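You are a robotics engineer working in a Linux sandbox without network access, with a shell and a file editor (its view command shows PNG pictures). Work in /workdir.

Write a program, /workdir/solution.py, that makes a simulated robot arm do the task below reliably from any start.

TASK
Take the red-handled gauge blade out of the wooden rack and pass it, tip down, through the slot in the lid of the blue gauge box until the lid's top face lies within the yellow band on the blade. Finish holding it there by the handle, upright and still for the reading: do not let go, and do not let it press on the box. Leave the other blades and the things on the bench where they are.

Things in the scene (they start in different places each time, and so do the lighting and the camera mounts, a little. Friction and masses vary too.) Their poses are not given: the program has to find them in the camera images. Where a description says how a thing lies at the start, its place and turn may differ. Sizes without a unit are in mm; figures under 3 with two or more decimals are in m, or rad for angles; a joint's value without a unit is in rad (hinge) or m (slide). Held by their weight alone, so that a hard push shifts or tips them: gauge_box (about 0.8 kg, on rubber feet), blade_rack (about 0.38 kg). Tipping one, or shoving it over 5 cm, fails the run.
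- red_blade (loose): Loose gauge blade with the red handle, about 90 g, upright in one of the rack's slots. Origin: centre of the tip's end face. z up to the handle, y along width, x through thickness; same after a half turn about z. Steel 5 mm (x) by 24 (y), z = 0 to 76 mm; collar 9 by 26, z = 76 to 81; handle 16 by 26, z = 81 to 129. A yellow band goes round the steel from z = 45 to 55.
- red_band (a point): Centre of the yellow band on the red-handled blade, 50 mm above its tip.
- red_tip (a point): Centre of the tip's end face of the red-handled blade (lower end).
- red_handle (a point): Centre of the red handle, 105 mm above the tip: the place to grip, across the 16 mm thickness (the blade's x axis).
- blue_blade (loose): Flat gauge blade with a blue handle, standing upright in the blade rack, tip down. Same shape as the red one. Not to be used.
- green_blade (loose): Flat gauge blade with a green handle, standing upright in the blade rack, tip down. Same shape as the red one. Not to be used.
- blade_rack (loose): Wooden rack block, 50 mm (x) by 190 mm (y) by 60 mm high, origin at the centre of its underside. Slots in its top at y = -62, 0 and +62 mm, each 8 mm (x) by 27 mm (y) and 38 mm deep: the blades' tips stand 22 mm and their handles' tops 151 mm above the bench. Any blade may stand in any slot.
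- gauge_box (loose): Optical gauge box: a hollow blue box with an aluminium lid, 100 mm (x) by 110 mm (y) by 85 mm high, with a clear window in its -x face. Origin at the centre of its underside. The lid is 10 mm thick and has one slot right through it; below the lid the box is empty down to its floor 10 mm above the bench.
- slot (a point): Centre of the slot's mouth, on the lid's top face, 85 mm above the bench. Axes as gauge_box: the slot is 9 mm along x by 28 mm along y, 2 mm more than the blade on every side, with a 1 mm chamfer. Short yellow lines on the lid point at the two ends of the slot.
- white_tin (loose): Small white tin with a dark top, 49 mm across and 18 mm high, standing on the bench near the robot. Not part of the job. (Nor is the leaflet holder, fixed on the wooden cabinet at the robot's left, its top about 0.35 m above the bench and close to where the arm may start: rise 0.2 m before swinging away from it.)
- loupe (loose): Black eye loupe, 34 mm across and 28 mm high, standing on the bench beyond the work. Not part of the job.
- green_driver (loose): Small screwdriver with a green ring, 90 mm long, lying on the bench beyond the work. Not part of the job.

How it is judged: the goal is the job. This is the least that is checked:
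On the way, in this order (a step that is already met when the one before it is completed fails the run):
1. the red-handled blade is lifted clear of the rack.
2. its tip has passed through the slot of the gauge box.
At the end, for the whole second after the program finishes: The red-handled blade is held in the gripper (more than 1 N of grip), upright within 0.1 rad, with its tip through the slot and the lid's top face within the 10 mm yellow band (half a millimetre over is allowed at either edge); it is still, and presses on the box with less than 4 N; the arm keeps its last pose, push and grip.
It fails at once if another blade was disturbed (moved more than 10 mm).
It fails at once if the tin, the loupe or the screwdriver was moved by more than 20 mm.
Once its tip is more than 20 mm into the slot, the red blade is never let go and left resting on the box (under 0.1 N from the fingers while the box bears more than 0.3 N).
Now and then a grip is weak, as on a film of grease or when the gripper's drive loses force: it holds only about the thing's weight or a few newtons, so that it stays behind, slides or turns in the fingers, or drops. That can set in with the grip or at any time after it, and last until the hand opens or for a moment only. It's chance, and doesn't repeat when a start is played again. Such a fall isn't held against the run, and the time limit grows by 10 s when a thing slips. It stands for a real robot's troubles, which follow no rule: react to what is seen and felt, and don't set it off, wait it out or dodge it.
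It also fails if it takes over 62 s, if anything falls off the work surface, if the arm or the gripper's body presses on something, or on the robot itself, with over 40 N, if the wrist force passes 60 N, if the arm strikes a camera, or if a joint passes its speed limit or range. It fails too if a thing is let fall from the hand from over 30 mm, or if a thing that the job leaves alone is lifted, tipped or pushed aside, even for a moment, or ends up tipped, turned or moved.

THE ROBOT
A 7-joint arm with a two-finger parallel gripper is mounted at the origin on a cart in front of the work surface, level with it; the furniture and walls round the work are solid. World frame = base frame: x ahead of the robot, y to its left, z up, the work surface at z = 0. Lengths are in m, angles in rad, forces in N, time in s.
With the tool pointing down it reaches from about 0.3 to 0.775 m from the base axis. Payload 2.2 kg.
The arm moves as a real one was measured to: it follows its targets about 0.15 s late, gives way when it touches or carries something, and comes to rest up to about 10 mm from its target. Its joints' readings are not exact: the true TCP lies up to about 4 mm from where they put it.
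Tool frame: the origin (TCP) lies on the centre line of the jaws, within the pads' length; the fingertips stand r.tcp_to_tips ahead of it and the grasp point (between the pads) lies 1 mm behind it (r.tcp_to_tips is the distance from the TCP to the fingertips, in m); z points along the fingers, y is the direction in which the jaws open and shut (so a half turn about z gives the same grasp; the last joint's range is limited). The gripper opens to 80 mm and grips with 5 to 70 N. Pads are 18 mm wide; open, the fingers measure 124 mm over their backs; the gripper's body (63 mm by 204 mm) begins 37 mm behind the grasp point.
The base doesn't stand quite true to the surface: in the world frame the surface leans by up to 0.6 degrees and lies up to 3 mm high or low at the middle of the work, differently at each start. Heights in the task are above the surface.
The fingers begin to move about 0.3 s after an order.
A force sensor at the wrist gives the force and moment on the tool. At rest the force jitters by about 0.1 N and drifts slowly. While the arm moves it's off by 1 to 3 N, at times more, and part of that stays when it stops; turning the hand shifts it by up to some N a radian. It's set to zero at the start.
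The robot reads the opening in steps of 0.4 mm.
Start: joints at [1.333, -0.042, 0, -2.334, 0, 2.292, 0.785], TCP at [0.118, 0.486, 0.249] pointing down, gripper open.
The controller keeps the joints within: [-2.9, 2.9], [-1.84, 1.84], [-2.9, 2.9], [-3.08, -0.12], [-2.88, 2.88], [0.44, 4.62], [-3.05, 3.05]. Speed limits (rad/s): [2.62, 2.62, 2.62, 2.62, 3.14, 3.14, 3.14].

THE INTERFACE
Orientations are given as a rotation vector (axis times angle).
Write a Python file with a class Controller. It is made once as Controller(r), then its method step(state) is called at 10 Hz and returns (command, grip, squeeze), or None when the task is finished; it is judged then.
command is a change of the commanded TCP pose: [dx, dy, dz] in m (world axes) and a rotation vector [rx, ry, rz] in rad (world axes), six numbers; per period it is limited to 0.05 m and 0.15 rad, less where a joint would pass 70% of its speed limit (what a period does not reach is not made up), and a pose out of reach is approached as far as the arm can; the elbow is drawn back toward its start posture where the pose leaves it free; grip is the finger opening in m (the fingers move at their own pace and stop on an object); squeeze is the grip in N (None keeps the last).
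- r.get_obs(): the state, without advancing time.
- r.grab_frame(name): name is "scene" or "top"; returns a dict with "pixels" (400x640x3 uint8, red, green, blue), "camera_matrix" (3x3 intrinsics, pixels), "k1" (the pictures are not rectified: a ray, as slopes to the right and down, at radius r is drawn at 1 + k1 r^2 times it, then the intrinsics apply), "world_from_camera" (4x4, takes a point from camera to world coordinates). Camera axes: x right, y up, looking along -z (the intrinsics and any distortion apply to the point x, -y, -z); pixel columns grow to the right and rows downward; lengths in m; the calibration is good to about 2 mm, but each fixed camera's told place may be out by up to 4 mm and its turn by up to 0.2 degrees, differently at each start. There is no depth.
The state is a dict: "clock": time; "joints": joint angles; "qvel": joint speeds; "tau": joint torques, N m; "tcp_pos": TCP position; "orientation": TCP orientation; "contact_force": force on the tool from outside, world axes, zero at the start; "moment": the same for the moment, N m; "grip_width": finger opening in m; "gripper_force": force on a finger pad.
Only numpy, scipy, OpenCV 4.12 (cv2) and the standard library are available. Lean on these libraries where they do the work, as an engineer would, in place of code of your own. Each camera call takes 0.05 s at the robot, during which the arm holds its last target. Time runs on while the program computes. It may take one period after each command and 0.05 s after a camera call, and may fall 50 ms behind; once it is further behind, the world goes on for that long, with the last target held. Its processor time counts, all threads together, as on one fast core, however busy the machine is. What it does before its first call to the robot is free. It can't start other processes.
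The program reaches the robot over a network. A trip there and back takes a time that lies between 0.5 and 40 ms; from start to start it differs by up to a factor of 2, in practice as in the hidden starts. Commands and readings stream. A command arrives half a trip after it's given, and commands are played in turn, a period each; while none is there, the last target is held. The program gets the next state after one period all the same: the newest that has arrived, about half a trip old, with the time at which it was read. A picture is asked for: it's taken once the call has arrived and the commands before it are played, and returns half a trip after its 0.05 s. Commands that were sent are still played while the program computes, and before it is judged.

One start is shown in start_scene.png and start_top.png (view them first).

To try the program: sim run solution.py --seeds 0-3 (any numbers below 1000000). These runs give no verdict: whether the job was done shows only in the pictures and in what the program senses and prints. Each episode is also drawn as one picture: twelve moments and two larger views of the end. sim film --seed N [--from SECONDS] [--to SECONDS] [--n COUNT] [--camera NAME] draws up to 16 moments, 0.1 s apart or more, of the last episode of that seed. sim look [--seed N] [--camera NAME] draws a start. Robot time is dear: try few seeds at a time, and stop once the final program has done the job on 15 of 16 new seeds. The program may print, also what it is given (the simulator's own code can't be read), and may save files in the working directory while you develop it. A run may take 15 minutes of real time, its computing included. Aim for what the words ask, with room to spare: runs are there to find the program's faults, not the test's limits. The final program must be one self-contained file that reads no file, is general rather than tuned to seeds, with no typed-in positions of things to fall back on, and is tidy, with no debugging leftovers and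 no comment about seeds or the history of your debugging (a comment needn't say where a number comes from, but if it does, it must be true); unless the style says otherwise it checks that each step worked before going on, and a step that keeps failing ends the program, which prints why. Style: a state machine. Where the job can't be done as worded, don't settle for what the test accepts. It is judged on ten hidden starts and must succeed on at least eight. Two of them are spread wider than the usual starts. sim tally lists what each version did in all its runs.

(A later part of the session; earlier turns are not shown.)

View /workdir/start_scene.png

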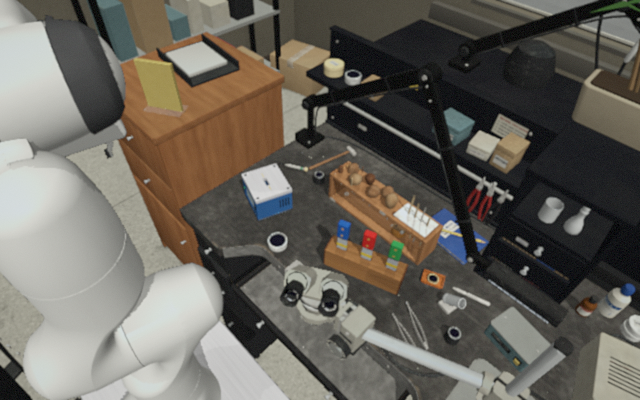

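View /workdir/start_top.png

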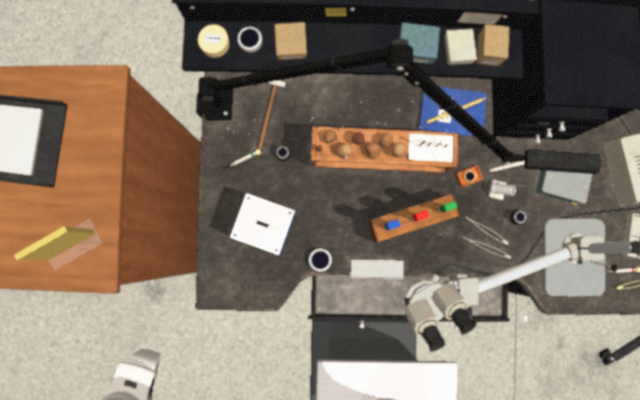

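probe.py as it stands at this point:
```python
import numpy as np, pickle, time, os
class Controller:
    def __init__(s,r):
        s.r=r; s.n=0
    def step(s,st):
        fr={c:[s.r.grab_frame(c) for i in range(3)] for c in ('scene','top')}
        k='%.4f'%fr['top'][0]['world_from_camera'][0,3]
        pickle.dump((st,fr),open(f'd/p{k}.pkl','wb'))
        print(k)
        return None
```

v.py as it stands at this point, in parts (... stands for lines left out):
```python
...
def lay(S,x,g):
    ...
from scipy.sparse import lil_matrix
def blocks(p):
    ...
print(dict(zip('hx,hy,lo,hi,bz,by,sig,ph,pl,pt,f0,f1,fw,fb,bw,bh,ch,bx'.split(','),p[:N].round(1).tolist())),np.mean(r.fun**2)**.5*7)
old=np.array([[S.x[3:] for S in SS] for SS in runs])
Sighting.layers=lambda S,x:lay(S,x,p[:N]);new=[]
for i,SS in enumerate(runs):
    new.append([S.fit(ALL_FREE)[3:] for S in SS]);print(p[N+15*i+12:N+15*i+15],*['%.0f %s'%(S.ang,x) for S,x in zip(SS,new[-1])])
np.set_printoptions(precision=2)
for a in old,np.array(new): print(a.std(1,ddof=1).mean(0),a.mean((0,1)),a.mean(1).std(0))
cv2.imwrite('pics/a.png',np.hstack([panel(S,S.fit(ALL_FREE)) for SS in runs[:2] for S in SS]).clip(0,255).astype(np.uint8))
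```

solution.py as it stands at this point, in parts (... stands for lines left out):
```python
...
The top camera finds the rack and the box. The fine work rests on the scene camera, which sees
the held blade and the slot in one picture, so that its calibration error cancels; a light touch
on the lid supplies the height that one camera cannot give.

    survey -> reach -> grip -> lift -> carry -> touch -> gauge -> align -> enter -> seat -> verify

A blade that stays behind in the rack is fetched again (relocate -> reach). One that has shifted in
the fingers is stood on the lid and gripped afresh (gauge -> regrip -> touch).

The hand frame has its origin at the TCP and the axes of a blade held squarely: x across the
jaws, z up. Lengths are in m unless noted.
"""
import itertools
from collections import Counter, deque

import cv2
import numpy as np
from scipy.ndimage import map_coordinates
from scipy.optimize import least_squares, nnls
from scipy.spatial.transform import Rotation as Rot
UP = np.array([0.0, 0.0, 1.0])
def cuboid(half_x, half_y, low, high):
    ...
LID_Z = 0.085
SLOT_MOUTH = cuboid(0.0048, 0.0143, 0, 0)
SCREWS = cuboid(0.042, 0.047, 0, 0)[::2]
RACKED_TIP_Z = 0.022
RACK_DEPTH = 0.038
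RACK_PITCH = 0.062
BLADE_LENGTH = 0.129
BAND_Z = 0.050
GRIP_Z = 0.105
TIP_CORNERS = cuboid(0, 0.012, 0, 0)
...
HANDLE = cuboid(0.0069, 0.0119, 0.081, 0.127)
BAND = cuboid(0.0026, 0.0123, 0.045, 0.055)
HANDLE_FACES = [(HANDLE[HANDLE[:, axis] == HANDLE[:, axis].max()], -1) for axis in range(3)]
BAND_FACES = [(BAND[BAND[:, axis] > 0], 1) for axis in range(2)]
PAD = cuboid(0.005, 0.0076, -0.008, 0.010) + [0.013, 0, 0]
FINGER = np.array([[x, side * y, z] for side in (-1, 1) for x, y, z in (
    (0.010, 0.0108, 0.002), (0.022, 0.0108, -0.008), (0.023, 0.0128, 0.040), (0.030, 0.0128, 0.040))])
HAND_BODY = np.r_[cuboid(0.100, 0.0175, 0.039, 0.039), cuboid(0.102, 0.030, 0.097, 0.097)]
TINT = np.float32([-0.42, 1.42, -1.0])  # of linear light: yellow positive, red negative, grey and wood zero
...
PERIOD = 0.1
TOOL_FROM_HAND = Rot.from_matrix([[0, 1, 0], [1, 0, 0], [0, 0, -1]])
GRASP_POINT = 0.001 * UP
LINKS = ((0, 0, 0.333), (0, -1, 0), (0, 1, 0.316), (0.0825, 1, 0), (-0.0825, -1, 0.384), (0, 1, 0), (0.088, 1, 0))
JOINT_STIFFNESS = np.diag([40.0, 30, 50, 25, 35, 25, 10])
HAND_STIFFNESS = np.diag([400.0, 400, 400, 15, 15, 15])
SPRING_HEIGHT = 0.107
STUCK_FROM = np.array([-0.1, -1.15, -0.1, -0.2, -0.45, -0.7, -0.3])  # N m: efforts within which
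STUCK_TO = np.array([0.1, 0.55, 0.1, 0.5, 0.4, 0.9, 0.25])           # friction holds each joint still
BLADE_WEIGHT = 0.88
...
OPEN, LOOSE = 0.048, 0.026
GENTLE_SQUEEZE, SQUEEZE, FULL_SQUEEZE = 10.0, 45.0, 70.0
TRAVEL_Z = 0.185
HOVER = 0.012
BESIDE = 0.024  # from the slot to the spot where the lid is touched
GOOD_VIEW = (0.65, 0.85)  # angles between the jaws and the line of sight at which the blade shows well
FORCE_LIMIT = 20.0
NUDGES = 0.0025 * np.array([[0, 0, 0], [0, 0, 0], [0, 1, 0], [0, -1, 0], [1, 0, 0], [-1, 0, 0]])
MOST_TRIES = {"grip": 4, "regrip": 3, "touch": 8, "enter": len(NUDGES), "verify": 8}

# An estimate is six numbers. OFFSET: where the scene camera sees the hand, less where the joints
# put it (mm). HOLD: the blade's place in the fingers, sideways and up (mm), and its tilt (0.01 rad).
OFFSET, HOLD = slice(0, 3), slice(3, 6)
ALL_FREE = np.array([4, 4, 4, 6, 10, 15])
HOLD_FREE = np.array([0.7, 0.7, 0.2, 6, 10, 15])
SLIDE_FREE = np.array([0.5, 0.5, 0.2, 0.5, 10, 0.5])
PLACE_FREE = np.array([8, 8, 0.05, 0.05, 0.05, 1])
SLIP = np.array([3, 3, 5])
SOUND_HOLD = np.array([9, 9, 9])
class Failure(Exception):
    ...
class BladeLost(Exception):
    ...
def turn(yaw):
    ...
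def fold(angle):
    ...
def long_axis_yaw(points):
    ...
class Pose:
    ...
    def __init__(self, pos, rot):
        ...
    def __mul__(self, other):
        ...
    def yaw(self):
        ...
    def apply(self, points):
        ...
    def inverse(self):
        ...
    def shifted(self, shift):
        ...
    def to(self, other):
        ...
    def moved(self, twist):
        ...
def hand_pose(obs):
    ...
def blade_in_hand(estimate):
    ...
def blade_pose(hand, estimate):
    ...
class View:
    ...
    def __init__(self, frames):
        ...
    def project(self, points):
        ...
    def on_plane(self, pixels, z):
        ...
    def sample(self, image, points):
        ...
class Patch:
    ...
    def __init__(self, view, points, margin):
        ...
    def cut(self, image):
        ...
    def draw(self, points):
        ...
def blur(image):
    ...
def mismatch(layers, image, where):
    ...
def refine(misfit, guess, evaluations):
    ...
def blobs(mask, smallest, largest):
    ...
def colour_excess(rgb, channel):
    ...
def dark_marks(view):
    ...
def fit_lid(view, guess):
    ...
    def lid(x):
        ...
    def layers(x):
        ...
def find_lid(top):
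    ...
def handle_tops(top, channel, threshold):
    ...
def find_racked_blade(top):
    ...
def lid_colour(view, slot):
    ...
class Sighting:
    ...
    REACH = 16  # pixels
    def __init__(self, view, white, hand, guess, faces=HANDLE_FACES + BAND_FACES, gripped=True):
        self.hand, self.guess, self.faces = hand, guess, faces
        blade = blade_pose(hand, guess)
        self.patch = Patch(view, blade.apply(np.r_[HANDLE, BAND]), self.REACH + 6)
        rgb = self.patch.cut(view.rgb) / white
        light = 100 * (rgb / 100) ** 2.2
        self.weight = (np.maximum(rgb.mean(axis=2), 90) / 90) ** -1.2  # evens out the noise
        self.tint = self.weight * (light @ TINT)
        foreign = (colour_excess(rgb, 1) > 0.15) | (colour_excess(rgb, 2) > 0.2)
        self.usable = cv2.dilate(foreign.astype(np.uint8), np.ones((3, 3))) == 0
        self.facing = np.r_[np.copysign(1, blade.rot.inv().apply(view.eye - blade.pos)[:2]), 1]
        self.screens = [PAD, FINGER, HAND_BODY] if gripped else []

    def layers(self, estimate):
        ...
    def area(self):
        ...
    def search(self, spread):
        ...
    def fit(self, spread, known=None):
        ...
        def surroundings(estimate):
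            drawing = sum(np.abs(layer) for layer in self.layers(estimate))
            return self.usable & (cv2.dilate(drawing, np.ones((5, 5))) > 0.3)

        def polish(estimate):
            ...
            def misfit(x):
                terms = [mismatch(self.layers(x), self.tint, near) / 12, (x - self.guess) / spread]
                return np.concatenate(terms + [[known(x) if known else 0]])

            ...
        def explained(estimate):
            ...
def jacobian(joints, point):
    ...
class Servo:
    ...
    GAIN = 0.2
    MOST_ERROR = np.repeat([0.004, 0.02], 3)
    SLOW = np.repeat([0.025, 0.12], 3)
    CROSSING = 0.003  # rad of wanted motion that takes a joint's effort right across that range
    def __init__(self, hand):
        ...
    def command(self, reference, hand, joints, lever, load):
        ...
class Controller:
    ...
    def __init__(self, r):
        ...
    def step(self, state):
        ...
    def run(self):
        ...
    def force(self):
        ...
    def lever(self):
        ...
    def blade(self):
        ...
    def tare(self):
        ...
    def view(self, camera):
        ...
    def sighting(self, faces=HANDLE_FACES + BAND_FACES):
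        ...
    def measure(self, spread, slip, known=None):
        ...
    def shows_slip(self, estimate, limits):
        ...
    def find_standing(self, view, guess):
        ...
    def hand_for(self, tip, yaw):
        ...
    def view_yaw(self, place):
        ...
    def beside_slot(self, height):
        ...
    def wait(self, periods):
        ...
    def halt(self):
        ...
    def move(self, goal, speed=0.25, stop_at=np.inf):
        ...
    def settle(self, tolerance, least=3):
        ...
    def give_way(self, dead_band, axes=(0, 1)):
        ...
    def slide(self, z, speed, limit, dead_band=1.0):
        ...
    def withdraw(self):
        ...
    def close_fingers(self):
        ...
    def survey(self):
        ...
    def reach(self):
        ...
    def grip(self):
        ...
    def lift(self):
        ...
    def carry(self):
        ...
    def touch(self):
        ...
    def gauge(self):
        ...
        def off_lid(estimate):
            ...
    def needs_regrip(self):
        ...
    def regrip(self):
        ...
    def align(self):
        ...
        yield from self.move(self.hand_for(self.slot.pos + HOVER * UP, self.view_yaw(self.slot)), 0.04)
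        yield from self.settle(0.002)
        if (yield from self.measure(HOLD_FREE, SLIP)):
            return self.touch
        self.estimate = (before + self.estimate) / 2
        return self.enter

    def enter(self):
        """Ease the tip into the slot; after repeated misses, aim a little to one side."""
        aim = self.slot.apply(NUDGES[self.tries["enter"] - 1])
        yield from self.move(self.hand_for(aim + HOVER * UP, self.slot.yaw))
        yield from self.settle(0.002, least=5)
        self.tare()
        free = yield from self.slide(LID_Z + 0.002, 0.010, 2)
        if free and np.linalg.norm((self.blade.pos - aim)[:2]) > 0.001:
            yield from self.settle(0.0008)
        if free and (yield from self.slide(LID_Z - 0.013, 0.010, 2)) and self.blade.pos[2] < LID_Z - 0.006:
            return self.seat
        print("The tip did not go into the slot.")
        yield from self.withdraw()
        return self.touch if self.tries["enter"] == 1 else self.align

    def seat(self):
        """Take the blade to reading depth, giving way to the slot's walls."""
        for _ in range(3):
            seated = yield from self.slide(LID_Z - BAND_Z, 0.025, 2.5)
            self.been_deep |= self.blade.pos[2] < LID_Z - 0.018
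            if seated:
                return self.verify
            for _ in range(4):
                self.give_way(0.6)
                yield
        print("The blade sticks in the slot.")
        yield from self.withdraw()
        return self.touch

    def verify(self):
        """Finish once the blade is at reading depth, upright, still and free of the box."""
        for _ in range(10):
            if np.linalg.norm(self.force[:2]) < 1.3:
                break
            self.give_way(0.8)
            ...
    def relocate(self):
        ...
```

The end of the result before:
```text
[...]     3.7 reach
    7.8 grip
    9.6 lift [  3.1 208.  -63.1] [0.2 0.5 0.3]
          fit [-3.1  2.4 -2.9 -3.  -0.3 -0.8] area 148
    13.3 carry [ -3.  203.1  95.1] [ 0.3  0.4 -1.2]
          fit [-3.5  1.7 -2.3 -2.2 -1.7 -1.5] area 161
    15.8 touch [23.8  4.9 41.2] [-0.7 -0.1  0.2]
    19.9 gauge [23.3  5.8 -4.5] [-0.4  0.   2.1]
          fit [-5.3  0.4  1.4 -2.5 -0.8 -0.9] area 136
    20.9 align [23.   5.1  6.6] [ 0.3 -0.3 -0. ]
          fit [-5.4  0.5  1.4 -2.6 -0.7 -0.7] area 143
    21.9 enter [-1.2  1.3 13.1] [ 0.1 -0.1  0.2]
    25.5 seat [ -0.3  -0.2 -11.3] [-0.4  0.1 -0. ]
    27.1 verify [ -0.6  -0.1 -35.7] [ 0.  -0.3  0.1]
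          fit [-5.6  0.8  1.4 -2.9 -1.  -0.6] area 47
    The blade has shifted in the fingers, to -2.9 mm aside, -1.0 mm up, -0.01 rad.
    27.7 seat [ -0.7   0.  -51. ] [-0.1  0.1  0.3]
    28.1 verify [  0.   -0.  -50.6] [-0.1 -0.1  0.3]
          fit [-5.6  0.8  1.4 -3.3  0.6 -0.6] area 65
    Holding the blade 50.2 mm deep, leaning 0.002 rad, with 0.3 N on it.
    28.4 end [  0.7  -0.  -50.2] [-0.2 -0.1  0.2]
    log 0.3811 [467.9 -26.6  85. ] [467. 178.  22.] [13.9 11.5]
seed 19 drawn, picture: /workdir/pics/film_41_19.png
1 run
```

```bash
cd /workdir; python3 - <<'E'
s=open('solution.py').read()
def rep(a,b):
    global s
    assert s.count(a)==1,a
    s=s.replace(a,b)
a=s.index("    def enter(self)");b=s.index("    def seat(self)")
s=s[:a]+'''    def enter(self):
        """Ease the tip into the slot."""
        yield from self.move(self.hand_for(self.slot.pos + HOVER * UP, self.slot.yaw))
        yield from self.settle(0.002, least=5)
        self.tare()
        free = yield from self.slide(LID_Z + 0.002, 0.010, 2)
        if free and np.linalg.norm((self.blade.pos - self.slot.pos)[:2]) > 0.001:
            yield from self.settle(0.0008)
        if free and (yield from self.slide(LID_Z - 0.013, 0.010, 2)):
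            return self.seat
        return self.search

    def search(self):
        """Slide the tip lightly over the lid in a spiral until it drops into the slot."""
        print("The tip has missed the slot: feeling for it.")
        start, angle = self.ref, 0.0
        while (radius := SPIRAL_PITCH * angle / (2 * np.pi)) < SPIRAL_RADIUS and self.force[2] < 8:
            if self.blade.pos[2] < LID_Z - 0.003:
                self.ref = Pose(self.hand.pos, self.ref.rot)
                return self.seat
            sink = np.clip(0.0005 * (SEARCH_FORCE - self.force[2]), -0.0005, 0.0012)
            sweep = radius * np.array([np.cos(angle), np.sin(angle), 0])
            self.ref = start.shifted(sweep + (self.hand.pos[2] - sink - start.pos[2]) * UP)
            angle += 0.0006 / max(radius, 0.0015)
            yield
        self.ref = Pose(self.hand.pos, self.ref.rot)
        yield from self.withdraw()
        return self.touch

'''+s[b:]
a=s.index("NUDGES =");b=s.index("\n\n# An estimate")
s=s[:a]+'''SPIRAL_PITCH, SPIRAL_RADIUS, SEARCH_FORCE = 0.003, 0.0065, 2.5
MOST_TRIES = {"grip": 4, "regrip": 3, "touch": 6, "enter": 3, "verify": 8}'''+s[b:]
rep("gauge -> regrip -> touch).\n","gauge -> regrip -> touch). A tip that misses\nthe slot feels for it (enter -> search -> seat).\n")
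open('solution.py','w').write(s)
E
cat > margin.py <<'E'

class Controller(Controller):
    def seat(s):
        s.been_deep=True
        yield from s.slide(LID_Z-.007,.01,3); yield from s.settle(.001,6); s.tare(); home=s.ref; out=[]
        for ax in ([1,0,0],[-1,0,0],[0,1,0],[0,-1,0]):
            d=s.slot.rot.apply(ax)
            for k in range(30):
                s.ref=s.ref.shifted(.0004*d); yield
                if -s.force@d>1.0: break
            out.append(s.slot.inverse().apply(s.blade.pos)[:2]@np.abs(ax[:2])*1000)
            yield from s.move(home); yield from s.wait(3)
        print('WALLS',np.array(out),'centre',np.array([out[0]+out[1],out[2]+out[3]])/2,'hold',s.estimate[3:])
E
cat solution.py dev_tail.py margin.py > f_m.py; sim run f_m.py --seeds 18-23 | grep -e seed -e WALL -e The -e Stop -e log
cat > v.py <<'E'
SRC='solution.py';exec(open('lib.py').read())
trace('0.3863',20.5,23.2,2)
E
python3 v.py
```

```text
seed 18: ran (35.26 s, 0.43 s of it while the program computed)
    WALLS [ 2.9 -1.7  2.1 -2.6] centre [ 0.6 -0.2] hold [-1.8  1.8 -1.6]
    log 0.3672 [401.  324.2  85. ] [524.7 108.4  22. ] [-16.6  -5.7]
seed 19: ran (34.87 s, 0.44 s of it while the program computed)
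    WALLS [ 2.1 -2.6  2.1 -3.1] centre [-0.2 -0.5] hold [-2.7  0.  -1. ]
    log 0.3811 [467.9 -26.6  85. ] [467. 178.  22.] [13.9 11.5]
seed 20: ran (36.62 s, 0.44 s of it while the program computed)
    WALLS [ 1.8 -2.7  2.9 -2. ] centre [-0.4  0.5] hold [ 2.5  3.8 -3. ]
    log 0.4067 [465.6 335.5  85. ] [473.6  22.1  22. ] [-10.5  -7.6]
seed 21: ran (44.18 s, 0.67 s of it while the program computed)
    The blade has shifted in the fingers, to -3.9 mm aside, 3.3 mm up, 0.01 rad.
    The tip has missed the slot: feeling for it.
    WALLS [ 5.3  0.7  4.6 -0.9] centre [3.  1.9] hold [-2.7 -0.1  2.1]
    log 0.4207 [471.3  13.9  85. ] [371.3 386.1  22. ] [-9.2 35.6]
seed 22: stopped at 3.13 s: the program stopped with an error, or used up its computing time (3.13 s, 0.23 s of it while the program computed)
        k='%.4f'%s.pics[0][-1][0];print('log',k,s.slot.pos*1000,s.racked.pos*1000,np.degrees([s.slot.yaw,s.racked.yaw]))
    Stopped in 'survey': the red blade was not found.
seed 23: ran (33.94 s, 0.38 s of it while the program computed)
    WALLS [ 2.8 -1.7  3.2 -1.6] centre [0.5 0.8] hold [-0.2  2.8 -0.5]
    log 0.3873 [440.2 -22.1  85. ] [489.4 274.1  22. ] [-15.7 -19. ]
seed 18 drawn, picture: /workdir/pics/film_47_18.png
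seed 19 drawn, picture: /workdir/pics/film_47_19.png
seed 20 drawn, picture: /workdir/pics/film_47_20.png
seed 21 drawn, picture: /workdir/pics/film_47_21.png
seed 22 drawn, picture: /workdir/pics/film_47_22.png
seed 23 drawn, picture: /workdir/pics/film_47_23.png
 20.6 grip    [521.6 -41.   22. ] [0.1 0.  0. ] [-0.   0.5  0.4] eff [-0.2 -1.2 -0.3  0.1  1.1 -0.4 -0.3] F [0.4 0.1 0.5] 20.4 0
 20.8 grip    [521.6 -41.   22. ] [0.1 0.1 0. ] [0.2 0.5 0.2] eff [-0.2 -1.2 -0.3 -0.   1.  -0.1 -0.3] F [0.  0.1 0.5] 17.4 0
 21.0 grip    [521.6 -41.   22. ] [0.1 0.1 0. ] [0.3 0.5 0.1] eff [-0.2 -1.2 -0.3 -0.2  1.   0.1 -0.3] F [-0.2  0.1  0.2] 15.9 45
 21.2 grip    [521.6 -41.   22. ] [0.1 0.1 0. ] [0.3 0.5 0.1] eff [-0.2 -1.2 -0.3 -0.2  0.9  0.4 -0.3] F [-0.1  0.   0.5] 15.9 4
 21.4 grip    [521.6 -41.   22. ] [0.1 0.2 0. ] [0.3 0.5 0.2] eff [-0.2 -1.2 -0.3 -0.2  0.9  0.6 -0.2] F [-0.1 -0.2  0.4] 15.9 2
 21.6 lift    [521.6 -41.   23. ] [ 0.1  0.1 -1. ] [0.4 0.6 0.1] eff [-0.3 -1.2 -0.3 -0.3  0.8 -0.3 -0.2] F [0.2 0.2 0.5] 15.9 2
 21.8 lift    [521.6 -41.   28. ] [ 0.2  0.1 -5.8] [0.3 0.3 0.1] eff [-0.2 -1.2 -0.4 -0.3  0.6 -0.7 -0.1] F [ 0.   0.3 -0.1] 15.9 2
 22.0 lift    [521.6 -41.   35. ] [ 1.   0.1 -9.1] [ 0.3 -2.4  0.1] eff [-0.2 -1.2 -0.4 -0.3  0.4 -0.7 -0. ] F [-0.1 -0.2 -0. ] 15.9 2
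 22.2 lift    [521.6 -41.   42. ] [ 0.9  0.2 -8.8] [ 0.6 -2.7  0.1] eff [-0.2 -1.1 -0.4 -0.2  0.2 -0.8  0.1] F [0.6 0.1 0.3] 15.9 2
 22.4 lift    [521.6 -41.   49. ] [ 0.7  0.3 -8.3] [ 0.8 -3.3  0.2] eff [-0.2 -1.1 -0.4  0.1 -0.1 -0.8  0.2] F [-0.7 -0.3 -0. ] 15.9 2
 22.6 lift    [521.6 -41.   56. ] [ 0.5  0.4 -8.5] [ 1.1 -3.9  0.2] eff [-0.2 -1.1 -0.4  0.5 -0.4 -0.9  0.3] F [ 0.1  0.5 -0.3] 15.9 2
 22.8 lift    [521.6 -41.   63. ] [ 0.7  0.5 -8.3] [ 1.4 -3.9  0.2] eff [-0.2 -1.1 -0.5  0.5 -0.5 -0.9  0.3] F [ 0.5  0.7 -0.1] 15.9 2
 23.0 relocate [521.6 -41.   66.5] [ 1.2  0.6 -4.5] [ 1.8 -2.6  0.3] eff [-0.2 -0.9 -0.5  0.4 -0.5 -0.9  0.3] F [ 0.1 -0.3  0.1] 5.7 0
```

```bash
cd /workdir; sim run probe.py --seeds 22 | tail -2; mv d/p*.pkl d/s22.pkl; cat > v.py <<'E'
SRC='solution.py';exec(open('lib.py').read())
D=pickle.load(open('d/s22.pkl','rb'));t=View(D[1]['top'][:2]);s=View(D[1]['scene'][:2])
for c,th in((0,.5),(1,.25),(2,.3)): print(c,[p*1000 for p in handle_tops(t,c,th)],[len(b) for b in blobs(colour_excess(t.rgb,c)>th,20,1e5)])
a=cv2.resize(np.hstack([t.rgb[130:300,170:450],s.rgb[130:300,190:443]])[...,::-1],(1600,510),interpolation=cv2.INTER_CUBIC)
log,pics,white,box,rack=load('0.4207');cols=[]
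for i,(name,c,hand,x,v) in enumerate(pics[2:]):
    S=Sighting(v,white,hand,x);e=S.fit(ALL_FREE);print(name,x,e);cols.append(panel(S,e))
cols+= [cols[0]*0]*8
cv2.imwrite('pics/a.png',np.vstack([a,np.hstack(cols[:8])]).clip(0,255).astype(np.uint8))
trace('0.4207',14,38,3)
E
python3 v.py
```

View /workdir/pics/a.png

```text
    0.4183
1 run
0 [array([520.4, 352.5, 151. ])] [104]
1 [array([544.2, 295.6, 151. ])] [94]
2 [] [434, 607, 349, 32]
lift [0. 0. 0. 0. 0. 0.] [-4.4 -3.8  9.4 -4.5  4.1  4.4]
carry [-4.4 -3.8  9.4 -4.5  4.1  4.4] [-15.5  -6.5  18.   -7.2   9.7   3.8]
gauge [-15.5  -6.5  18.   -7.2   9.7   3.8] [-22.   -9.5  26.1  -8.6  12.9   3.8]
regrip [ 4.5  5.  -3.7  0.   0.   0. ] [-0.5  3.3  3.2 -3.4  0.5  1.6]
gauge [ 4.1  6.3 -3.6 -3.   0.5  0.8] [-3.5  1.4  6.1 -4.4  3.6  2.5]
align [ 4.6  5.4 -2.3 -2.5 -1.1  2.1] [-0.4  3.4  0.8 -3.7  3.1  2.2]
 14.2 carry   [499.4  13.8 164.7] [ 0.7  0.4 10.7] [  0.  -10.2   4.9] eff [ 0.   0.8 -0.1 -0.2  0.3  0.9 -0.3] F [ 1.3 -1.4 -0.1] 15.9 43
 14.4 carry   [499.4  13.8 131.6] [-0.4  0.4 31.2] [-3.9  0.1  3.3] eff [ 0.   0.9 -0.1 -0.2  0.4  0.9 -0.3] F [ 0.5 -0.3 -0.7] 15.9 43
 14.8 carry   [499.4  13.8 120.6] [-1.1 -0.1  6.2] [-6.1  5.8 -0.8] eff [-0.1  0.2 -0.3 -0.2  0.5  1.  -0.3] F [ 0.3 -1.2 -1.6] 15.9 43
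 15.1 touch   [499.2  10.9 125.5] [ 0.9 -0.6 -1.9] [-4.4  1.4 -1.5] eff [-0.2 -1.2 -0.3 -0.2  0.7  0.9 -0.4] F [ 0.3 -0.3  0.2] 15.9 43
 15.6 touch   [502.   12.3 114.6] [-2.4 -1.3 10.7] [-1.5 -1.2 -0.7] eff [-0.2  0.6 -0.3 -0.2  0.7  0.9 -0.4] F [-0.   0.2  0.4] 15.9 43
 15.9 touch   [506.2  14.3  98.1] [-5.6 -1.7 16. ] [-2.1  0.1  0.2] eff [-0.2  0.8 -0.2  0.5  0.7  0.9 -0.4] F [1.1 0.6 1. ] 15.9 43
 16.2 touch   [509.7  16.1  84.4] [-4.5 -1.3 11.9] [-2.5 -1.8  0.6] eff [-0.2  0.8 -0.1  0.7  0.7  0.9 -0.4] F [ 0.3  0.8 -0.4] 15.9 43
 16.5 touch   [510.4  16.4  95.3] [ 1.6 -0.1 -0.1] [  0.4 -10.    1.1] eff [-0.2 -0.1 -0.1  0.5 -0.3 -0.8 -0. ] F [-2.  -0.6 13.8] 16.3 44
 16.8 touch   [510.4  16.4  95.3] [0.8 0.6 0.5] [ 0.7 -4.5  2.2] eff [-0.2  0.7 -0.1  0.5 -0.2 -0.9  0.1] F [0.1 0.1 1.3] 15.9 43
 17.1 touch   [510.4  16.4  93.5] [0.  0.6 2.4] [ 1.5 -1.   1.6] eff [-0.3  0.8 -0.2  0.3 -0.2  0.9  0.2] F [-0.1  0.1 -0.1] 15.9 43
 17.4 gauge   [510.4  16.4  95.7] [ 0.4  0.6 -0. ] [ 2.5 -1.8  1.2] eff [-0.3 -1.1 -0.3  0.4 -0.5 -0.7  0.3] F [-0.8 -0.4  2.9] 15.9 44
 17.7 regrip  [510.6  17.1  89. ] [0.6 0.6 0.4] [-2.7 -1.7  0.6] eff [-0.3  0.5 -0.3 -0.1  0.4  0.9 -0.3] F [ 0.2 -0.1 -0.4] 15.9 43
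 18.3 regrip  [511.2  17.7  88.7] [-0.  -1.1  0.7] [-18.2   1.4  -2. ] eff [-0.3  0.4 -0.3 -0.2  0.4  0.9 -0.3] F [-0.1  0.4  0.1] 15.9 68
 18.6 regrip  [511.2  17.7  88.7] [ 0.4 -1.7  0.6] [-5.3  0.7 -1.4] eff [-0.3  0.3 -0.1 -0.4  0.7  0.9 -0.4] F [ 0.  -0.5  0.3] 15.9 68
 18.9 regrip  [511.2  17.7  88.7] [ 0.5 -0.8  0.4] [-2.5 -0.1  0.2] eff [-0.3  0.3  0.  -0.5  0.8  0.9 -0.4] F [-0.1 -0.4  2.4] 15.9 68
 19.2 regrip  [511.5  19.4  86.2] [-1.2  1.3 -2.1] [-3.4  2.5  0.7] eff [-0.3 -1.1 -0.1 -0.2  0.8  0.4 -0.4] F [-0.2  0.4 -0. ] 26.1 0
 19.5 regrip  [511.2  17.7  88.7] [-0.3  1.5 -3.6] [-9.4  2.1 -0.8] eff [-0.4 -1.4 -0.1 -0.1  0.8 -0.7 -0.4] F [ 0.1  0.2 -0.5] 26.1 0
 19.8 regrip  [511.2  17.7  88.7] [ 0.2 -1.   1.1] [-0.2 -1.  -1.3] eff [-0.2 -1.   0.  -0.1  0.8 -0.6 -0.4] F [ 0.4 -0.5  0.2] 26.1 0
 20.1 regrip  [511.2  17.7  88.7] [-0.   0.8  1.1] [ 1.  -0.5  0.9] eff [-0.3 -0.  -0.  -0.2  0.7 -0.  -0.4] F [-0.1 -0.1  0.1] 26.1 0
 20.4 regrip  [511.2  17.7  88.7] [-0.7  0.5  0.5] [1.3 0.8 0.2] eff [-0.3  0.6 -0.1 -0.1  0.4  0.6 -0.2] F [ 0.1 -0.   0.1] 26.1 0
 20.7 regrip  [511.2  17.7  88.7] [-1.1  0.4 -0.1] [ 1.5  2.  -0. ] eff [-0.3  0.6 -0.1  0.2 -0.   0.9 -0.1] F [ 0.  -0.  -0.3] 26.1 0
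 21.0 regrip  [511.2  17.7  88.7] [-0.3  0.4 -0.3] [ 1.7 -0.1 -0.1] eff [-0.3  0.6 -0.2  0.5 -0.5  0.8  0.1] F [ 0.   0.4 -0.4] 24.9 0
 21.3 regrip  [511.2  17.7  88.7] [-0.2  0.5 -0.2] [ 1.9 -0.5 -0. ] eff [-0.3  0.6 -0.2  0.6 -0.5  0.3  0.2] F [-0.  -0.1 -0.4] 20.4 0
 21.6 regrip  [511.2  17.7  88.7] [-0.2  0.7 -0.2] [ 2.1 -0.5  0.2] eff [-0.3  0.6 -0.2  0.6 -0.6 -0.3  0.3] F [-0.4  0.1  0.2] 16.3 20
 21.9 regrip  [511.2  17.7  88.7] [-0.2  0.6 -0.2] [ 2.3 -0.5 -0. ] eff [-0.3  0.6 -0.3  0.7 -0.7 -0.7  0.3] F [-0.2  0.2 -0.3] 15.9 44
 22.2 regrip  [511.2  17.7  88.7] [-0.2  0.6 -0.2] [ 2.5 -0.5 -0.1] eff [-0.3  0.6 -0.3  0.8 -0.8 -0.7  0.3] F [-0.1  0.  -0.5] 15.9 44
 22.5 regrip  [511.2  17.7  94.7] [ 0.4  0.7 -5.8] [ 2.7 -1.6 -0.1] eff [-0.3 -1.1 -0.3  0.8 -0.9 -0.7  0.3] F [ 0.2  0.  -1. ] 15.9 44
 22.8 regrip  [511.2  17.7 100.7] [ 2.6  0.9 -4.8] [ 3.3 -3.2 -0. ] eff [-0.3 -1.2 -0.3  0.3 -1.  -0.8  0.3] F [-0.4  0.5 -1.1] 15.9 44
 23.1 regrip  [511.2  17.7 100.7] [0.6 0.6 2. ] [2.6 0.  0.2] eff [-0.3 -0.8 -0.4 -0.3 -1.1 -0.1  0.3] F [-0.3  0.3 -0.7] 15.9 44
 23.4 regrip  [511.2  17.7 100.7] [-1.3 -0.2  0.7] [-0.3  3.8 -0.3] eff [-0.3  0.1 -0.4 -0.4 -1.1  0.9  0.3] F [-0.1  0.2 -1.2] 15.9 44
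 23.9 touch   [500.9   9.6 101.9] [ 9.   5.3 -0.8] [ 2.7 -0.2 -0.8] eff [-0.3 -1.2 -0.3 -0.3 -1.   1.  -0.3] F [ 0.   0.3 -0.2] 15.9 44
 24.2 touch   [491.    3.7 102.6] [10.5  4.6 -2.6] [ 3.3  4.5 -4.9] eff [-0.2 -1.4 -0.3 -0.4 -1.1  1.  -0.3] F [0.  0.4 0.5] 15.9 44
 24.5 touch   [491.    3.7 102.6] [-0.2 -0.2  0.5] [ 0.8  0.8 -3.2] eff [-0.1 -1.5 -0.1 -0.5 -1.1  1.1 -0.4] F [-0.2 -0.4 -0.4] 15.9 44
 24.8 touch   [491.    3.7 102.6] [-1.  -0.3  0.9] [ 0.3 -3.3 -0.9] eff [-0.   0.6 -0.1  0.3 -1.1  0.5 -0.4] F [-0.2 -0.1 -0.2] 15.9 44
 25.1 touch   [491.    3.7  99.9] [-1.   0.1  3.2] [-0.2 -2.7  0.6] eff [-0.   0.8 -0.1  0.5 -1.   0.9 -0.4] F [ 0.2 -0.1  0.5] 15.9 44
 25.4 touch   [491.    3.7  97.2] [-0.2  0.2  2.2] [-0.4 -2.2  0.9] eff [-0.1  0.9 -0.1  0.6 -0.8  0.9 -0.4] F [-0.  -0.   0.1] 15.9 44
 25.7 touch   [491.    3.7  94.5] [0.4 0.  2.1] [-0.6 -1.5  0.6] eff [-0.1  0.8 -0.2  0.5 -0.6  0.9 -0.4] F [ 0.  -0.1 -0.2] 15.9 44
 26.0 touch   [491.    3.7  91.8] [ 0.5 -0.1  2.3] [-0.7 -0.3  0.6] eff [-0.1  0.8 -0.2 -0.1 -0.3  0.9 -0.4] F [0.1 0.5 0. ] 15.9 44
 26.3 touch   [491.    3.7  89.1] [ 0.2 -0.1  2.2] [-0.9  1.7  0.6] eff [-0.2  0.7 -0.2 -0.2 -0.   0.9 -0.4] F [-0.4 -0.   0.2] 15.9 44
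 26.6 touch   [491.    3.7  86.4] [ 0.1 -0.1  2.8] [-0.8  0.5  0.6] eff [-0.2  0.7 -0.2 -0.2  0.2  1.  -0.4] F [-0.4 -0.   1.3] 15.9 44
 26.9 gauge   [491.    3.7  89.1] [ 0.4 -0.1  0.1] [-0.7 -1.   0.6] eff [-0.2 -0.1 -0.2 -0.2  0.4  0.2 -0.4] F [-0.2  0.3  0.3] 15.9 44
 27.4 gauge   [491.3   5.6  93.5] [ 0.5 -0.1 -5.8] [-0.7 -1.2  0.5] eff [-0.2 -1.2 -0.2  0.5  0.4 -0.7 -0.4] F [-0.1 -0.1 -0.3] 15.9 44
 27.7 align   [489.9   5.8  99.3] [ 2.7 -0.3 -4.9] [ 0.3 -4.3  0.2] eff [-0.2 -1.2 -0.2 -0.2  0.1 -0.8 -0.1] F [ 0.2 -0.1 -0. ] 15.9 44
 28.0 align   [476.4   7.3  99.3] [13.8 -0.9  1.4] [ 7.3 -2.1  1.9] eff [ 0.1 -1.1 -0.  -0.4 -0.5  0.9  0.3] F [-0.3  0.   0.2] 15.9 44
 28.3 align   [466.7   8.5  99.3] [ 9.1  2.  -2.2] [12.4  7.8  0.8] eff [ 0.1 -1.5  0.  -0.5 -0.6  1.   0.3] F [0.1 0.5 0.5] 15.9 44
 28.6 align   [466.7   8.5  99.3] [-0.9  2.6  0.5] [ 7.6  1.8 -1. ] eff [-0.1 -1.4 -0.1 -0.5 -1.   1.1  0.3] F [-0.  -0.5 -0.2] 15.9 44
 28.9 align   [466.7   8.5  99.3] [-0.9  1.5  1. ] [ 2.8 -3.6 -0.5] eff [-0.3  0.6 -0.3  0.4 -1.1  0.6  0.3] F [-0.2  0.2  0.1] 15.9 44
 29.2 enter   [466.9   8.4 100. ] [-1.2  0.4  0.8] [ 0.5 -3.  -0.1] eff [-0.4  0.8 -0.3  0.6 -1.2 -0.2  0.3] F [-0.2 -0.2 -0.1] 15.9 44
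 29.8 enter   [467.6   8.6  99.3] [-0.7 -0.1  1.1] [ 0.2 -2.5 -0.1] eff [-0.4  0.9 -0.4  0.6 -1.2 -0.2  0.3] F [ 0.  -0.3  0.2] 15.9 44
 30.1 enter   [467.6   8.6  99.3] [ 0.1 -0.1 -0.1] [-0.  -0.5  0. ] eff [-0.4  0.9 -0.4  0.6 -1.2 -0.6  0.3] F [-0.1 -0.  -0. ] 15.9 44
 30.4 enter   [467.6   8.6  97.3] [ 0.4 -0.1  2. ] [-0.  -0.7  0. ] eff [-0.4  0.9 -0.3  0.2 -1.1  0.9  0.3] F [ 0.2 -0.   0. ] 15.9 44
 30.6 enter   [467.6   8.6  94.3] [ 0.3 -0.1  2.7] [-0.3  1.1  0.4] eff [-0.4  0.9 -0.3 -0.2 -1.1  0.9  0.3] F [-0.3 -0.1  0.4] 15.9 44
 30.9 enter   [467.6   8.6  91.3] [ 0.  -0.1  1.8] [-0.4  2.3  0.8] eff [-0.4  0.7 -0.3 -0.2 -1.1  1.   0.3] F [-0.  -0.3 -0. ] 15.9 44
 31.2 enter   [467.6   8.6  88.3] [-0.1  0.   2.5] [-0.1  0.8  0.9] eff [-0.4  0.6 -0.4 -0.2 -1.1  1.   0.3] F [-0.1  0.1  0.1] 15.9 44
 31.6 enter   [467.6   8.6  85.3] [0.2 0.1 3.2] [ 0.  -0.8  0.7] eff [-0.4  0.6 -0.4 -0.2 -1.1  1.   0.3] F [-0.1 -0.   1.8] 15.9 44
 31.9 search  [467.8   8.7  88.8] [ 0.3  0.  -0.5] [ 0.1 -2.6  0.2] eff [-0.4 -0.2 -0.4  0.2 -1.  -0.5  0.3] F [-0.7 -0.3  4.7] 15.9 44
 32.1 search  [467.6   9.4  87.5] [ 0.7 -0.7  1.2] [ 0.2 -3.4  0.2] eff [-0.4  0.5 -0.3 -0.  -1.   0.7  0.3] F [-0.2  0.   0.2] 15.9 44
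 32.5 search  [466.3   9.1  87.6] [ 1.9 -0.3  0.9] [ 0.2 -3.1  0.2] eff [-0.3 -0.6 -0.2 -0.3 -1.   0.2  0.2] F [ 0.4 -0.1  0.6] 15.9 44
 32.8 search  [466.3   7.3  87.9] [1.8 1.5 0.6] [ 0.1 -2.9  0.2] eff [-0.2 -0.9 -0.2 -0.5 -1.  -0.4 -0.3] F [ 0.2 -0.1  1.4] 15.9 44
 33.0 search  [467.9   6.4  88.1] [-0.2  1.9  0.5] [ 0.2 -2.8 -0.9] eff [-0.3  0.6 -0.3  0.1 -1.  -0.8 -0.3] F [0.4 0.1 1.4] 15.9 44
 33.4 search  [469.6   6.9  87.8] [-1.7  0.2  0.9] [ 0.2 -3.2 -2.5] eff [-0.4  0.7 -0.4  0.5 -1.  -0.8 -0.4] F [ 0.1 -0.1  0.2] 15.9 44
 33.6 search  [470.6   8.5  87.9] [-1.3 -1.8  1.1] [ 0.1 -3.8 -1.9] eff [-0.3  0.9 -0.2  0.5 -1.  -0.9 -0.1] F [ 0.  -0.1  0.1] 15.9 44
 34.0 search  [470.4  10.3  87.2] [ 0.2 -2.9  0.9] [-0.1 -1.6 -0.6] eff [ 0.1  1.1  0.1  0.5 -0.9 -0.6  0.3] F [-0.3 -0.2  1.1] 15.9 44
 34.2 search  [469.3  11.7  85.7] [ 1.1 -1.3  1.2] [-0.2  0.7  3.7] eff [ 0.1  0.8  0.1 -0.2 -0.9  0.9  0.3] F [ 0.1 -0.3 -0.1] 15.9 44
 34.5 search  [467.6  12.4  83.8] [ 1.6 -0.9  1.2] [-0.3  2.5  1.6] eff [ 0.1 -0.4  0.1 -0.2 -0.8  0.9  0.3] F [ 0.1 -0.6 -0. ] 15.9 44
 34.9 seat    [469.1  11.9  82.2] [-0.1  0.1  1.6] [ 0.1 -1.1 -0. ] eff [ 0.1  0.6  0.2  0.1 -0.8  0.9  0.2] F [ 0.7 -0.2  0.4] 15.9 44
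 35.1 seat    [469.1  11.9  80.3] [0.1 0.1 2.7] [ 0.1 -1.4 -0. ] eff [ 0.1  0.7  0.2 -0.2 -0.8  0.9  0.2] F [ 0.1 -0.5  0.3] 15.9 44
 35.5 seat    [469.1  11.9  80.3] [ 0.1  0.2 -0.3] [ 0.3 -0.2  0.2] eff [ 0.1  0.6  0.1 -0.2 -0.8  0.8  0.3] F [ 0.3 -0.1 -0. ] 15.9 44
 35.8 seat    [469.5  11.9  80.3] [-0.3  0.3 -0.4] [ 0.3 -0.2  0.1] eff [ 0.1  0.6  0.1  0.1 -0.9  0.2  0.2] F [0.  0.1 0.1] 15.9 44
 36.0 seat    [470.7  11.7  80.3] [-1.4  0.5 -0.3] [ 0.3 -0.3  0.1] eff [ 0.   0.6  0.   0.5 -0.9 -0.7  0.1] F [-0.3 -0.4 -0. ] 15.9 44
 36.4 seat    [471.9  11.5  80.3] [-1.1  0.7  0.7] [ 0.4 -3.   0.1] eff [-0.1  0.6 -0.   0.6 -0.9 -0.7 -0. ] F [-0.4  0.1 -0.2] 15.9 44
 36.6 seat    [473.1  11.3  80.3] [-1.2  0.9  1.1] [ 0.4 -4.3  0.1] eff [-0.2  0.9 -0.1  0.6 -0.9 -0.8 -0.2] F [-0.8  0.3  0.1] 15.9 44
 37.0 seat    [474.2  11.1  80.3] [-1.3  1.1  0.4] [ 0.3 -2.2  0.1] eff [-0.3  1.1 -0.3  0.6 -0.9 -0.9 -0.3] F [-0.5 -0.6 -0.3] 15.9 44
 37.2 seat    [475.4  10.9  80.3] [-2.   1.1 -0.1] [ 0.   1.7 -0.5] eff [-0.4  1.1 -0.4  0.7 -0.9 -0.9 -0.3] F [-1.1 -0.   0.4] 15.9 44
 37.5 seat    [469.1  11.9  80.3] [ 4.4 -0.1 -0.3] [-0.1  3.7 -0.8] eff [-0.5 -1.2 -0.5 -0.2 -0.9  0.9 -0.1] F [-1.5  0.1  0.2] 15.9 44
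 37.9 seat    [469.1  11.9  80.3] [ 1.  -0.2 -0.7] [ 0.   3.2 -0.7] eff [-0.5 -1.4 -0.5 -0.3 -0.9  1.  -0.2] F [-0.3 -0.5 -0.1] 15.9 44
```

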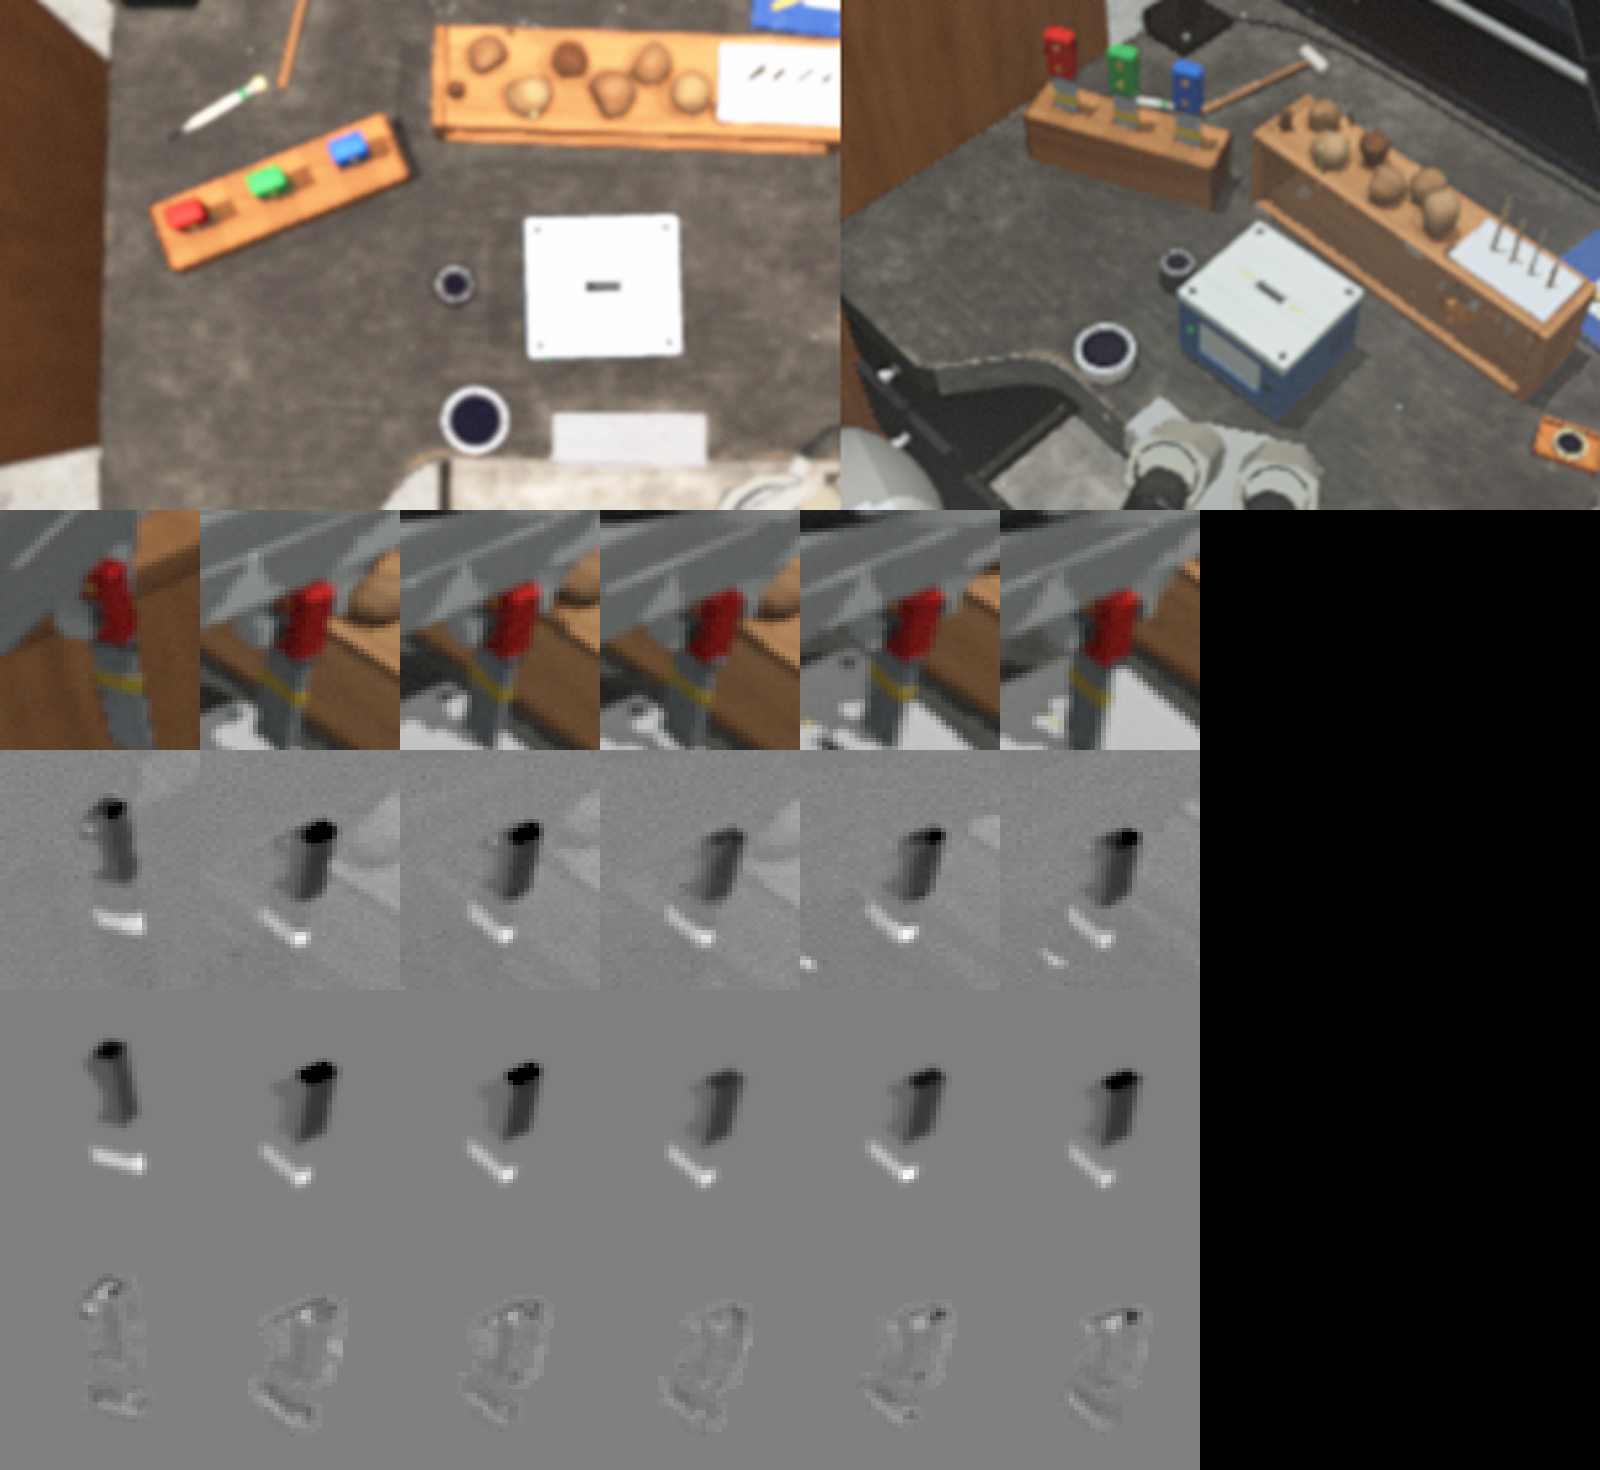

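```bash
cd /workdir; cat > v.py <<'E'
import sys
SRC='solution.py';exec(open('lib.py').read())
src=open('solution.py').read()
TRUTH={'0.3672':(.6,-.2),'0.3811':(-.2,-.5),'0.4067':(-.4,.5),'0.4207':(3,1.9),'0.3873':(.5,.8)}
data={f[3:-4]:load(f[3:-4]) for f in sorted(glob.glob('d/r*.pkl'))}
def run(label,reps):
    s=src
    for a,b in reps: assert a in s,a; s=s.replace(a,b)
    G={'__name__':'x'};exec(s,G);Sg=G['Sighting'];T={};H=[];D=[];Z=[];C=[]
    for k,(log,pics,white,box,rack) in data.items():
        g=[p for p in pics if p[0]=='gauge'][-1];a=[p for p in pics if p[0]=='align'][-1]
        d=g[2].rot.inv().apply(g[4].eye-g[2].pos)
        if abs(d[1]/d[0])>1.5: continue
        yaw=box[1];E0=log[-1][7];G0=np.zeros(6)
        low=g[2]
        e=Sg(g[4],white,g[2],G0).fit(np.array([4,4,.2,6,10,15]))
        e1=Sg(g[4],white,g[2],e).fit(np.array([6,6,6,6,10,15]),lambda x:(blade_pose(low,x).apply(TIP_CORNERS)[:,2].min()-LID_Z)/.0001)
        e2=Sg(a[4],white,a[2],e1).fit(G['HOLD_FREE'])
        h=Pose(a[2].pos,turn(yaw)*turn(-a[2].yaw)*a[2].rot);tip=lambda x:turn(-yaw).apply(blade_pose(h,x).pos)*1000
        D.append(tip(e2)-tip(e1));H.append((e1[3:]+e2[3:])/2);C.append(tip((e1+e2)/2)-tip(E0))
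        if k in TRUTH: T[k]=C[-1][:2]+TRUTH[k]
    np.set_printoptions(precision=2)
    print(label,len(D),'\n  g-a rms',np.sqrt(np.mean(np.square(D),0)),'max',np.abs(D).max(0),'hold',np.mean(H,0),np.std(H,0),'vs used',np.mean(C,0),np.std(C,0),'\n  truth',*T.values())
W=("(np.maximum(rgb.mean(axis=2), 90) / 90) ** -1.2","(np.maximum(rgb.max(axis=2), 110) / 110) ** -2")
R=("terms = [mismatch(self.layers(x), self.tint, near) / 12,","terms = [np.arcsinh(mismatch(self.layers(x), self.tint, near) / 6) / 2,")
TOP=("return self.usable & (cv2.dilate(drawing, np.ones((5, 5))) > 0.3)","return self.usable & (cv2.dilate(drawing, np.ones((5, 5))) > 0.3) & (blur(self.patch.draw(blade_pose(self.hand, estimate).apply(cuboid(.008,.013,.123,.129)))) < 0.05)")
TOPW=("drawing = sum(np.abs(layer) for layer in self.layers(estimate))","drawing = sum(np.abs(layer) for layer in self.layers(estimate))/self.weight")
V={'base':[],'W':[W,TOPW],'WR':[W,TOPW,R],'WRT':[W,TOPW,R,TOP],'RT':[R,TOP],'R':[R]}
for k in sys.argv[1:]: run(k,V[k])
E
export OMP_NUM_THREADS=1; for a in "base W" "WR WRT" "RT R"; do python3 v.py $a > "o_$a.txt" 2>&1 & done; wait; cat o_*.txt; rm o_*.txt
```

```text
Traceback (most recent call last):
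  File "/workdir/v.py", line 5, in <module>
    data={f[3:-4]:load(f[3:-4]) for f in sorted(glob.glob('d/r*.pkl'))}
                  ~~~~^^^^^^^^^
  File "<string>", line 6, in load
AttributeError: Can't get attribute 'Slot' on <module '__main__' from '/workdir/v.py'>
Traceback (most recent call last):
  File "/workdir/v.py", line 5, in <module>
    data={f[3:-4]:load(f[3:-4]) for f in sorted(glob.glob('d/r*.pkl'))}
                  ~~~~^^^^^^^^^
  File "<string>", line 6, in load
AttributeError: Can't get attribute 'Slot' on <module '__main__' from '/workdir/v.py'>
Traceback (most recent call last):
  File "/workdir/v.py", line 5, in <module>
    data={f[3:-4]:load(f[3:-4]) for f in sorted(glob.glob('d/r*.pkl'))}
                  ~~~~^^^^^^^^^
  File "<string>", line 6, in load
AttributeError: Can't get attribute 'Slot' on <module '__main__' from '/workdir/v.py'>
```

```bash
cd /workdir; echo 'import collections; Slot=collections.namedtuple("Slot","mouth yaw depth beside")' >> lib.py; export OMP_NUM_THREADS=1; for a in "base W" "WR WRT" "RT R"; do python3 v.py $a > "o_$a.txt" 2>&1 & done; wait; cat o_*.txt; rm o_*.txt
```

```text
RT 22 
  g-a rms [0.14 0.82 0.5 ] max [0.25 1.99 1.06] hold [-0.71  1.07 -0.84] [2.13 2.08 1.83] vs used [ 0.14 -0.79 -0.06] [0.35 2.4  0.69] 
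  truth [0.78 0.27] [-0.11 -0.45] [0.56 0.98] [-0.21  1.  ] [2.58 2.86]
R 22 
  g-a rms [0.14 0.83 0.46] max [0.32 1.97 1.03] hold [-0.73  0.66 -0.7 ] [2.17 1.96 1.63] vs used [ 0.13 -0.67 -0.07] [0.36 2.59 0.68] 
  truth [0.87 0.54] [-0.15 -0.46] [0.69 0.93] [-0.17  0.94] [2.78 2.69]
WR 22 
  g-a rms [0.13 0.81 0.54] max [0.3  2.   1.22] hold [-0.74  0.71 -0.72] [2.16 2.   1.66] vs used [ 0.14 -0.67 -0.09] [0.36 2.61 0.73] 
  truth [0.88 0.57] [-0.17 -0.49] [0.62 0.97] [-0.3   0.73] [2.87 3.02]
WRT 22 
  g-a rms [0.14 0.89 0.53] max [0.31 2.03 1.14] hold [-0.72  1.07 -0.81] [2.12 2.06 1.79] vs used [ 0.13 -0.77 -0.05] [0.34 2.38 0.7 ] 
  truth [0.79 0.29] [-0.13 -0.41] [0.57 1.02] [-0.27  0.79] [2.67 2.85]
base 22 
  g-a rms [0.29 1.05 0.57] max [0.88 2.44 1.16] hold [-0.82  0.96 -0.72] [2.25 1.93 1.69] vs used [ 0.14 -0.71 -0.02] [0.31 2.36 0.6 ] 
  truth [0.65 0.04] [-0.12 -0.43] [0.61 0.93] [-0.26  0.8 ] [3.46 2.34]
W 22 
  g-a rms [0.28 1.1  0.59] max [0.87 2.18 1.35] hold [-0.73  0.87 -0.79] [2.18 2.03 1.7 ] vs used [ 0.13 -0.75 -0.02] [0.32 2.36 0.59] 
  truth [0.68 0.11] [-0.14 -0.46] [0.56 0.92] [-0.33  0.66] [2.81 2.39]
```

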